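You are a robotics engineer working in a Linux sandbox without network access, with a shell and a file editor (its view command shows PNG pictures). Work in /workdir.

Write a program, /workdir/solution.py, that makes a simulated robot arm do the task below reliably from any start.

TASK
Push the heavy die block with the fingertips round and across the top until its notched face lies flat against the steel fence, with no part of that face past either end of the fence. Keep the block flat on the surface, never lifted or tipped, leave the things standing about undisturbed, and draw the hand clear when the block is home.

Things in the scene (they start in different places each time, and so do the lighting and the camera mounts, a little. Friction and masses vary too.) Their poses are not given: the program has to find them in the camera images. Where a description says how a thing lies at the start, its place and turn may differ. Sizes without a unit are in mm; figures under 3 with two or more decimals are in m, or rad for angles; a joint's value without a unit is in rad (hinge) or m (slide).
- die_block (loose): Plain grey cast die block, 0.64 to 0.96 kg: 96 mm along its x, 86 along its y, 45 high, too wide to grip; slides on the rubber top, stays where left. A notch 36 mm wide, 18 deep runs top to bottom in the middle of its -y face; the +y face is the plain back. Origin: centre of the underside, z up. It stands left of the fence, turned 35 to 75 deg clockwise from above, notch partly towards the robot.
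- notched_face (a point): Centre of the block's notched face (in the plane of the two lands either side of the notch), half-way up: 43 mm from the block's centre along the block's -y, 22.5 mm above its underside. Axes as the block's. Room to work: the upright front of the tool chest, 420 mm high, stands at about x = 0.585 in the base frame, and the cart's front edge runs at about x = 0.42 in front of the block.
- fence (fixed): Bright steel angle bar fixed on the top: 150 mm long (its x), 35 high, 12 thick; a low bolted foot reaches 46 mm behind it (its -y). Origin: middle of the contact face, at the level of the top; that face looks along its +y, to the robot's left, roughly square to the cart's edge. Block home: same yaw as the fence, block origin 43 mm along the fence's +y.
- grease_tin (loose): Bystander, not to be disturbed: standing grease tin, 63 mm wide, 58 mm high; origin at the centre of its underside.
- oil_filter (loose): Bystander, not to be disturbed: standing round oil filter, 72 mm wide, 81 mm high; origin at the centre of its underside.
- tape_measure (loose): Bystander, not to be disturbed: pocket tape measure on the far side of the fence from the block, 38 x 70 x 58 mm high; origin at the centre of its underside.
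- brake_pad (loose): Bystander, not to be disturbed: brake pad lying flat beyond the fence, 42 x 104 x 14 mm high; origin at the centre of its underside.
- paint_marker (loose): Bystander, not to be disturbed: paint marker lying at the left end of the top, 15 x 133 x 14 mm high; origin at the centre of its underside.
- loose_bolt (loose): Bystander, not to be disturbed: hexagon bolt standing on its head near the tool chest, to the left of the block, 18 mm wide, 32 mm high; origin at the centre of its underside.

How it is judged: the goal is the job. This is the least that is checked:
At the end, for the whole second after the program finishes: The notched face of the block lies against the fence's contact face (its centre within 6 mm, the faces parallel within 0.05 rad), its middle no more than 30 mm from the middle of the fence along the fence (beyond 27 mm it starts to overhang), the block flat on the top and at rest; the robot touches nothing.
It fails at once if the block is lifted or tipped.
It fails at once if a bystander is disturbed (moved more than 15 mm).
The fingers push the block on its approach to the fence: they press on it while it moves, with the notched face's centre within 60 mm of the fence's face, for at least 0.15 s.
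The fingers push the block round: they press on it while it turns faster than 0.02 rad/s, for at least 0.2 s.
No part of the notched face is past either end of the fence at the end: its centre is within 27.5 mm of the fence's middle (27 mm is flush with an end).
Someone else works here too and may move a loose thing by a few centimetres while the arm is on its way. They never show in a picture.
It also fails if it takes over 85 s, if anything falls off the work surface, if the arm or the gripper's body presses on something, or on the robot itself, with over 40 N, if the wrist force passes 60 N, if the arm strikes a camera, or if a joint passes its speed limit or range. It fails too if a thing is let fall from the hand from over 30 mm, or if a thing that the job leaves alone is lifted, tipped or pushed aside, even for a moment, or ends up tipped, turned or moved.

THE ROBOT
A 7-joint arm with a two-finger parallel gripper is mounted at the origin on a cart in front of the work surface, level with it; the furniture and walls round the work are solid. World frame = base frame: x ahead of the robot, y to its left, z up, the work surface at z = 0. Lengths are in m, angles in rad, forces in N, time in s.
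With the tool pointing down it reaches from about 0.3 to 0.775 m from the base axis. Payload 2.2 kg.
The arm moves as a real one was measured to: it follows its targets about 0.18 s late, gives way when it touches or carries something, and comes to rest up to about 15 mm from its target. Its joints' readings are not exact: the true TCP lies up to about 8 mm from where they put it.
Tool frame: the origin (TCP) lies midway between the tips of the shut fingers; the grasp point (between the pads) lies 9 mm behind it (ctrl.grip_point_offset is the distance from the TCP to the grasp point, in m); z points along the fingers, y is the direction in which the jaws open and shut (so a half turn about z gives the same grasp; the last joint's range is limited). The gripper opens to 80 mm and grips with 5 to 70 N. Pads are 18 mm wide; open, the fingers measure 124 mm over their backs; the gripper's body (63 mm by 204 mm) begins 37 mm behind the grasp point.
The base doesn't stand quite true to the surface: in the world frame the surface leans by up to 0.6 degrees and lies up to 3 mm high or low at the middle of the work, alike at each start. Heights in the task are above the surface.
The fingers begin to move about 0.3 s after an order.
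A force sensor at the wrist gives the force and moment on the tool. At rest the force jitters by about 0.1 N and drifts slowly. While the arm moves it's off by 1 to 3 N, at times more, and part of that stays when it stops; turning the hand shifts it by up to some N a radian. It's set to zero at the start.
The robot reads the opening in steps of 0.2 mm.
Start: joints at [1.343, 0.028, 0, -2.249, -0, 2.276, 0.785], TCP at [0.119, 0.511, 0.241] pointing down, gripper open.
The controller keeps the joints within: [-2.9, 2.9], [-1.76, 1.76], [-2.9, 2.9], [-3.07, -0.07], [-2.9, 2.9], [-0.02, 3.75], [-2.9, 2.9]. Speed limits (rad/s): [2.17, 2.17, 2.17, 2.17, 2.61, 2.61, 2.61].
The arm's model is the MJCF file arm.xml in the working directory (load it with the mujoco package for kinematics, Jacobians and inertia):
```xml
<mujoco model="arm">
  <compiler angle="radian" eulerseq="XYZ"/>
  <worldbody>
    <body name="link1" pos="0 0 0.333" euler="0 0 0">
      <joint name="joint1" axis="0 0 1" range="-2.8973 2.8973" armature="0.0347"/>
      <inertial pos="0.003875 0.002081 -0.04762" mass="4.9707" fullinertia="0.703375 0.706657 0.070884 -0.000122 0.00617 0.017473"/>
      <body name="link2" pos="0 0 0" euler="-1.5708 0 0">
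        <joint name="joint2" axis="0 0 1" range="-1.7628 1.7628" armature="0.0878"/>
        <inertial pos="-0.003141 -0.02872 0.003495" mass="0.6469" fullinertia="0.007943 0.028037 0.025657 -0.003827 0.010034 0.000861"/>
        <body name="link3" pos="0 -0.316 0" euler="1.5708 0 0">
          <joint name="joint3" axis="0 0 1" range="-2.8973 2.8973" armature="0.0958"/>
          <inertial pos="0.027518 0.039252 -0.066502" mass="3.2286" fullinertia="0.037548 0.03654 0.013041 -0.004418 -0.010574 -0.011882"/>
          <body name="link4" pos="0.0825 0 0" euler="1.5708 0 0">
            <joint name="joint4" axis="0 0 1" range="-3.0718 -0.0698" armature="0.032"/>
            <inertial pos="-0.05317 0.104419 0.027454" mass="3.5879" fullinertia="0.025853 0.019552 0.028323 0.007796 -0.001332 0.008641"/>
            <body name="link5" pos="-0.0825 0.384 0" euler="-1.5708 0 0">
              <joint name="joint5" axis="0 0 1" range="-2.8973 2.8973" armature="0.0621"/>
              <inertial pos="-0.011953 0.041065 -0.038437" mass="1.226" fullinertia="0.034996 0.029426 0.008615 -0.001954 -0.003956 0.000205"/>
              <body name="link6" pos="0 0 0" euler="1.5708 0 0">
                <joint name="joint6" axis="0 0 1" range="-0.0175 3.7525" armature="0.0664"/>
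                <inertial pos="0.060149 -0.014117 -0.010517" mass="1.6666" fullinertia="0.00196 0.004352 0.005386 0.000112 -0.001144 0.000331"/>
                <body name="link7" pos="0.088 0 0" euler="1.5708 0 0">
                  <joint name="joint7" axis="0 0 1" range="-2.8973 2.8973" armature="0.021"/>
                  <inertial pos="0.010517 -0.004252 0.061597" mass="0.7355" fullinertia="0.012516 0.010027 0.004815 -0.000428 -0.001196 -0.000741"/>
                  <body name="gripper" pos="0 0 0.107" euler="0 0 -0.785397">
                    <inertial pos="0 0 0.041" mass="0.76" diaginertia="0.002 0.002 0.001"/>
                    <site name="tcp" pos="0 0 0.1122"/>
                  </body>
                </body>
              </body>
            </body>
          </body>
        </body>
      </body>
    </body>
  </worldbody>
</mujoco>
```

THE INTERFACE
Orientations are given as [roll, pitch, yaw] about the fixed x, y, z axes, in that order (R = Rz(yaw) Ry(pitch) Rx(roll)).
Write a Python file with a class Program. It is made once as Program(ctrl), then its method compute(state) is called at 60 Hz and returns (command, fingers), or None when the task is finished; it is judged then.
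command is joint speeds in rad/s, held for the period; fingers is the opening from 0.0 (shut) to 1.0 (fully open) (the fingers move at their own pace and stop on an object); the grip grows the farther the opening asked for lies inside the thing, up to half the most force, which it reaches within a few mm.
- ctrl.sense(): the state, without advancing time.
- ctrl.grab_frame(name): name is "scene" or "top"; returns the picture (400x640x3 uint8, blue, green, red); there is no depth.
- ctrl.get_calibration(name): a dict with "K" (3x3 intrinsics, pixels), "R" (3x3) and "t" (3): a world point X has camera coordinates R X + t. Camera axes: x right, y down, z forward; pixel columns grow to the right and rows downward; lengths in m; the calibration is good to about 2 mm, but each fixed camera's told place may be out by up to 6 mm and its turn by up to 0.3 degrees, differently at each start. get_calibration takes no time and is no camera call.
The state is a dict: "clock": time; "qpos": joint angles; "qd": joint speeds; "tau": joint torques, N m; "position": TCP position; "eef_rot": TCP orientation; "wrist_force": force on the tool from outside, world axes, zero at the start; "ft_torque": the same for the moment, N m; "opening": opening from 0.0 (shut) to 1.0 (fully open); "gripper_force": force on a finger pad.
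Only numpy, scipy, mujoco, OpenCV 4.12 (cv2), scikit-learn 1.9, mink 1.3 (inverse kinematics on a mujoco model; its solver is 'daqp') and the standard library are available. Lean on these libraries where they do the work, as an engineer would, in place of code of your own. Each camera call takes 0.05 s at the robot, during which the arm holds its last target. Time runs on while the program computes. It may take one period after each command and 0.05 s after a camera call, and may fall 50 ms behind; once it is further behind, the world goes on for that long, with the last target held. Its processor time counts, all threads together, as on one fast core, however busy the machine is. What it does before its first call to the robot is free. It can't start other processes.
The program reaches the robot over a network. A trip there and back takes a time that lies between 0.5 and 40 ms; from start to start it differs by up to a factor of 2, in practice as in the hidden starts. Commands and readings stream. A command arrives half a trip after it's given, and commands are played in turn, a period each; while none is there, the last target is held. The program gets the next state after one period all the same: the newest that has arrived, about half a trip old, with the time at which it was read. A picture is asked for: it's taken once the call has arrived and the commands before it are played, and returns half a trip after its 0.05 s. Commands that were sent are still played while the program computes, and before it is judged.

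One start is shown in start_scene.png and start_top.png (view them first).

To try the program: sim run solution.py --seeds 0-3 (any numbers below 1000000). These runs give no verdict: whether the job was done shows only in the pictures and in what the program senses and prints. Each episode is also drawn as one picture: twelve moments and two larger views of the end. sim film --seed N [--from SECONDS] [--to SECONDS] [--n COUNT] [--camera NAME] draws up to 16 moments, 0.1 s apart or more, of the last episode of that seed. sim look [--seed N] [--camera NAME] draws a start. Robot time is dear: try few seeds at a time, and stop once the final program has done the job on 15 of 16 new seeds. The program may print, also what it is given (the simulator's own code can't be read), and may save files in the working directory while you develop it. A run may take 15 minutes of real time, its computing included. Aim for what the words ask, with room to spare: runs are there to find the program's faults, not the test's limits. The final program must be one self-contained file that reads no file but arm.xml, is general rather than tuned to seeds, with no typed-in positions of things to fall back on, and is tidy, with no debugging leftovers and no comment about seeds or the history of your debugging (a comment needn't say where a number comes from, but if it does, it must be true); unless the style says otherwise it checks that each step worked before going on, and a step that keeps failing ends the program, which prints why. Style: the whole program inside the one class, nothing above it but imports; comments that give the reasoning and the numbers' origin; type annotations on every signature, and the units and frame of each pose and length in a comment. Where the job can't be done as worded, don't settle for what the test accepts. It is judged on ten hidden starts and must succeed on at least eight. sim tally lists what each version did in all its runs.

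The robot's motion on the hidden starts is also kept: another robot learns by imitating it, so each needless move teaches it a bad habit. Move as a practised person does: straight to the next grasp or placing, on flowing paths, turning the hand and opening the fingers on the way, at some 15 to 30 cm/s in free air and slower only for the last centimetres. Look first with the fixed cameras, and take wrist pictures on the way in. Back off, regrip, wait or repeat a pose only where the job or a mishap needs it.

View /workdir/start_scene.png

View /workdir/start_top.png

```bash
cd /workdir; ls -la; sim --help; sim run --help; sim look --help; sim film --help; nproc
```

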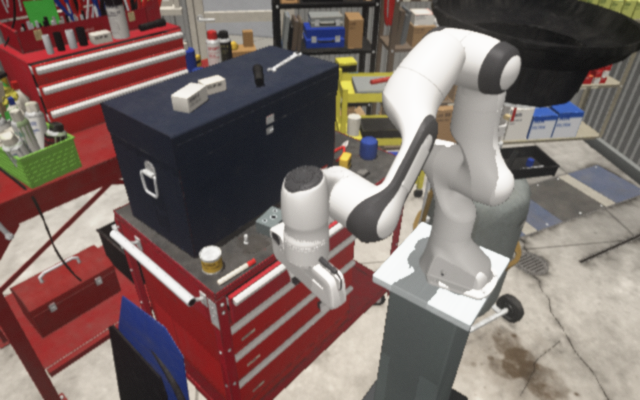

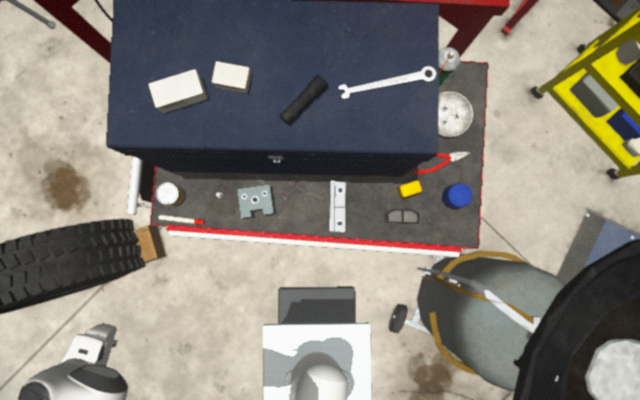

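```text
total 788
drwxr-xr-x  3 agent agent   4096 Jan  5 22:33 .
drwxr-xr-x 23 root  root    4096 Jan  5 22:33 ..
-rw-r--r--  1 agent agent   2543 Jan  1  1970 arm.xml
drwxr-xr-x  2 agent agent   4096 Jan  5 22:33 pics
-rw-r--r--  1 agent agent 377537 Jan  1  1970 start_scene.png
-rw-r--r--  1 agent agent 406968 Jan  1  1970 start_top.png
usage: sim [-h] {run,look,film,tally} ...

positional arguments:
  {run,look,film,tally}

options:
  -h, --help            show this help message and exit
usage: sim run [-h] [--seeds SEEDS] [--film] program

positional arguments:
  program

options:
  -h, --help     show this help message and exit
  --seeds SEEDS
  --film
usage: sim look [-h] [--seed SEED] [--camera CAMERA]

options:
  -h, --help       show this help message and exit
  --seed SEED
  --camera CAMERA
usage: sim film [-h] [--seed SEED] [--from START] [--to STOP] [--n N]
                [--camera CAMERA]

options:
  -h, --help       show this help message and exit
  --seed SEED
  --from START
  --to STOP
  --n N
  --camera CAMERA
4
```

```bash
cd /workdir; mkdir -p data; cat > grab.py <<'E'
import numpy as np, pickle, time
class Program:
    def __init__(s, ctrl):
        s.c=ctrl
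    def compute(s, st):
        d={n:(s.c.grab_frame(n), s.c.get_calibration(n)) for n in ('top','scene')}
        d['top2']=s.c.grab_frame('top')
        d['st']=st
        k=int(time.time()*1000)
        pickle.dump(d,open(f'data/g{k}.pkl','wb'))
        print(k, d['top'][1], d['scene'][1], st)
        return None
E
time sim run grab.py --seeds 0-1; sim look --seed 5 --camera top; ls pics data
```

```text
seed 0: ran (1.46 s)
  peaks (forces smoothed over 0.04 s; joint_speed as a share of its limit): {'wrist_N': 0.03, 'joint_speed': 0.0}
  printed:
    1799188430257 {'K': array([[458.97298152,   0.        , 317.39436101],
           [  0.        , 458.97298152, 203.48499143],
           [  0.        ,   0.        ,   1.        ]]), 'R': array([[ 0.0026868 , -0.99997281,  0.00686707],
           [-0.99830714, -0.00308118, -0.05808069],
           [ 0.05810027, -0.0066994 , -0.99828827]]), 't': array([0.01002198, 0.50767504, 1.33375625])} {'K': array([[458.46854806,   0.        , 312.59363091],
           [  0.        , 458.46854806, 195.03225157],
           [  0.        ,   0.        ,   1.        ]]), 'R': array([[-0.81337884, -0.58143087, -0.01878861],
           [-0.32180506,  0.47661774, -0.81809354],
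           [ 0.48461982, -0.6593737 , -0.57477818]]), 't': array([0.37199357, 0.19455733, 1.37769241])} {'clock': 0.0, 'qpos': array([ 1.34289651e+00,  3.06114469e-02,  1.06408454e-04, -2.24915844e+00,
           -2.30498327e-07,  2.27626561e+00,  7.85406303e-01]), 'qd': array([-0.00138327, -0.00062142, -0.00112219, -0.00035308,  0.00052634,
            0.00190676,  0.00010807]), 'tau': array([ 2.91408937e-02, -2.96748306e+01,  7.89415568e-02,  2.12578793e+01,
            4.71868587e-01,  2.38828142e+00,  3.25862855e-02]), 'position': array([0.11845676, 0.51099369, 0.23943477]), 'eef_rot': array([-3.1415896 ,  0.00350428,  1.34299373]), 'wrist_force': array([0., 0., 0.]), 'ft_torque': array([-0.00306018, -0.00197943, -0.00460299]), 'gripper_force': 0.0, 'opening': 0.9991552795031056}
seed 1: ran (1.45 s)
  peaks (forces smoothed over 0.04 s; joint_speed as a share of its limit): {'wrist_N': 0.03, 'joint_speed': 0.0}
  printed:
    1799188430211 {'K': array([[458.97298152,   0.        , 317.39436101],
           [  0.        , 458.97298152, 203.48499143],
           [  0.        ,   0.        ,   1.        ]]), 'R': array([[-0.01931497, -0.99975005,  0.01125947],
           [-0.99925114,  0.01892524, -0.03374902],
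           [ 0.03352749, -0.0119029 , -0.99936691]]), 't': array([0.00281879, 0.47434766, 1.34133641])} {'K': array([[458.46854806,   0.        , 312.59363091],
           [  0.        , 458.46854806, 195.03225157],
           [  0.        ,   0.        ,   1.        ]]), 'R': array([[-0.79115829, -0.611609  , -0.00172814],
           [-0.35059737,  0.45583341, -0.81810598],
           [ 0.50114872, -0.64664545, -0.57506489]]), 't': array([0.41756388, 0.20669979, 1.37510751])} {'clock': 0.0, 'qpos': array([ 1.34290056e+00,  3.06151596e-02,  1.00758636e-04, -2.24916248e+00,
            9.13927939e-07,  2.27627633e+00,  7.85398296e-01]), 'qd': array([-0.00118391, -0.0001151 ,  0.00147893,  0.00082636,  0.00069748,
            0.00087189,  0.00049866]), 'tau': array([  0.03103777, -29.66071598,   0.08572695,  21.27468108,
             0.48444167,   2.39370241,   0.03236529]), 'position': array([0.11845755, 0.51099388, 0.23943201]), 'eef_rot': array([-3.14158888,  0.00350131,  1.3429994 ]), 'wrist_force': array([0., 0., 0.]), 'ft_torque': array([ 0.00454228, -0.01039252,  0.00307473]), 'gripper_force': 0.0, 'opening': 0.9991552795031056}
2 run
picture: /workdir/pics/look_1.png
data:
g1799188430211.pkl
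g1799188430257.pkl

pics:
look_1.png

real	0m4.556s
user	0m0.020s
sys	0m0.004s
```

```bash
cd /workdir; sed -i 's/print(k,.*/print(k)/; s/k=int(time.time()\*1000)/k=int(abs(d["top"][1]["t"][1])*1e7)/' grab.py; rm data/*; sim run grab.py --seeds 0-11 | grep -A0 -E '^seed|^    [0-9]' | paste - - | awk '{gsub(":","",$2); system("mv data/g"$NF".pkl data/s"$2".pkl")}'; ls data
cat > rect.py <<'E'
import numpy as np, cv2, pickle
def rect(img,cal,z,x0=0.36,x1=0.66,y0=-0.25,y1=0.45,s=1400):
    K,R,t=cal['K'],cal['R'],cal['t']
    H=K@np.c_[R[:,0],R[:,1],R[:,2]*z+t]
    A=np.array([[0,-1/s,x1],[-1/s,0,y1],[0,0,1]])
    return cv2.warpPerspective(img,H@A,(int((y1-y0)*s),int((x1-x0)*s)),flags=cv2.INTER_CUBIC|cv2.WARP_INVERSE_MAP)
if __name__=='__main__':
    o=[]
    for i in range(12):
        d=pickle.load(open(f'data/s{i}.pkl','rb'))
        o.append(rect(*d['top'],0.045,y0=-0.4,y1=0.5,s=1000))
        c=d['top'][1]; print(-c['R'].T@c['t'])
    cv2.imwrite('pics/r.png',np.vstack([np.hstack(o[i:i+2]) for i in range(0,12,2)]))
E
python rect.py
```

View /workdir/pics/r.png

```text
g4861392.pkl
g4896139.pkl
g4917217.pkl
g5002870.pkl
g5076750.pkl
g5120445.pkl
s4743476.pkl
s4841181.pkl
s4873558.pkl
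s4965197.pkl
s4985008.pkl
s5087278.pkl
mv: cannot stat 'data/g--.pkl': No such file or directory
sh: -c: line 1: syntax error near unexpected token `)'
sh: -c: line 1: `mv data/gs).pkl data/sseed.pkl'
mv: cannot stat 'data/g--.pkl': No such file or directory
sh: -c: line 1: syntax error near unexpected token `)'
sh: -c: line 1: `mv data/gs).pkl data/sseed.pkl'
mv: cannot stat 'data/g--.pkl': No such file or directory
sh: -c: line 1: syntax error near unexpected token `)'
sh: -c: line 1: `mv data/gs).pkl data/sseed.pkl'
mv: cannot stat 'data/g--.pkl': No such file or directory
sh: -c: line 1: syntax error near unexpected token `)'
sh: -c: line 1: `mv data/gs).pkl data/sseed.pkl'
mv: cannot stat 'data/g--.pkl': No such file or directory
sh: -c: line 1: syntax error near unexpected token `)'
sh: -c: line 1: `mv data/gs).pkl data/sseed.pkl'
mv: cannot stat 'data/g--.pkl': No such file or directory
sh: -c: line 1: syntax error near unexpected token `)'
sh: -c: line 1: `mv data/gs).pkl data/sseed.pkl'
Traceback (most recent call last):
  File "/workdir/rect.py", line 10, in <module>
    d=pickle.load(open(f'data/s{i}.pkl','rb'))
                  ~~~~^^^^^^^^^^^^^^^^^^^^^^^
FileNotFoundError: [Errno 2] No such file or directory: 'data/s0.pkl'
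```

```text
The path /workdir/pics/r.png does not exist. Please provide a valid path.
```

```bash
cd /workdir/data; mv g5076750.pkl a0; mv s4743476.pkl a1; i=2; for f in *.pkl; do mv $f a$i; i=$((i+1)); done; for i in $(seq 0 11); do mv a$i s$i.pkl; done; cd ..; python rect.py
```

View /workdir/pics/r.png

```text
[0.42929709 0.02052131 1.36089052]
[0.42907524 0.00980674 1.35646425]
[ 0.41345267 -0.0103774   1.38407064]
[0.4182832  0.00463827 1.38685317]
[0.41533477 0.0024376  1.3853674 ]
[0.40454818 0.01475054 1.37488949]
[0.43126677 0.00799519 1.35307263]
[0.43039662 0.01871459 1.35313802]
[0.43058726 0.00198415 1.38029322]
[0.40567302 0.00834115 1.38306843]
[0.40327557 0.00353644 1.38033933]
[0.40660331 0.00670902 1.35440215]
```

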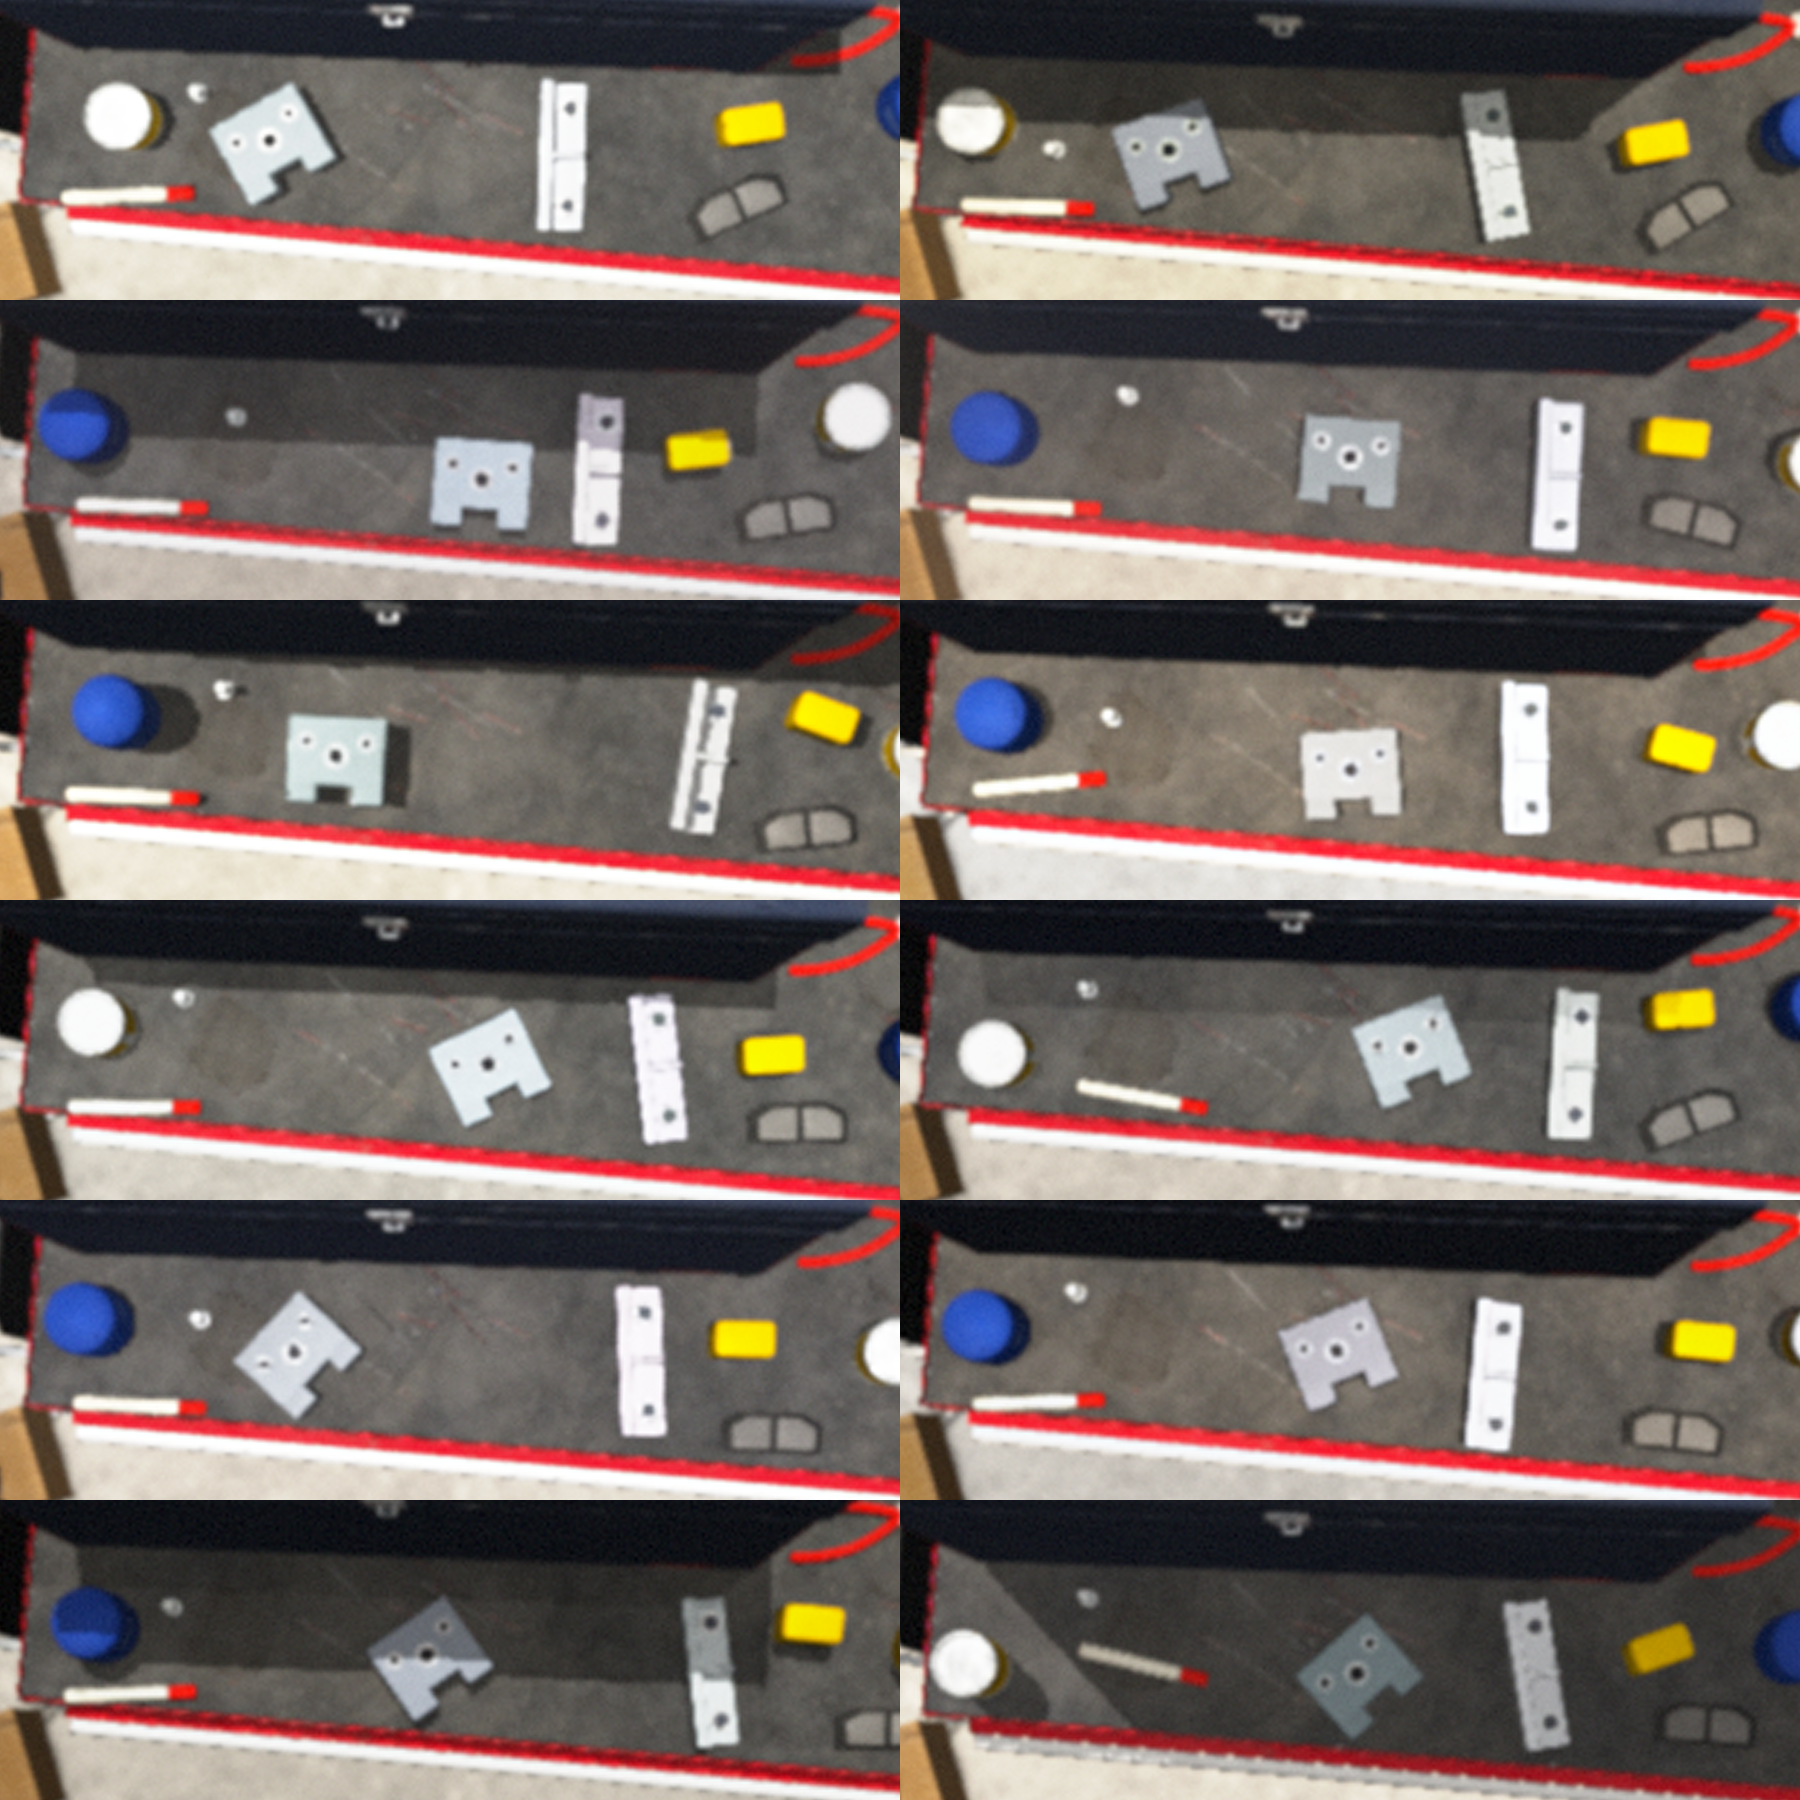

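```bash
cd /workdir; cat > z.py <<'E'
from rect import *
o=[]
for i,(bx,by,fy) in {0:(.515,.228,-.06),1:(.51,.23,-.095),4:(.5,.163,-.2),10:(.5,.07,-.21),11:(.485,.04,-.135),2:(.477,.02,-.1)}.items():
    d=pickle.load(open(f'data/s{i}.pkl','rb'))
    a=rect(*d['top'],0.045,bx-.09,bx+.09,by-.09,by+.09,2500)[:440,:440]
    b=rect(*d['top'],0.035,.405,.59,fy-.09,fy+.09,2500)[:440,:440]
    o.append(np.hstack([a,b]))
cv2.imwrite('pics/r.png',np.vstack([np.hstack(o[i:i+2]) for i in range(0,6,2)]))
E
python z.py
```

View /workdir/pics/r.png

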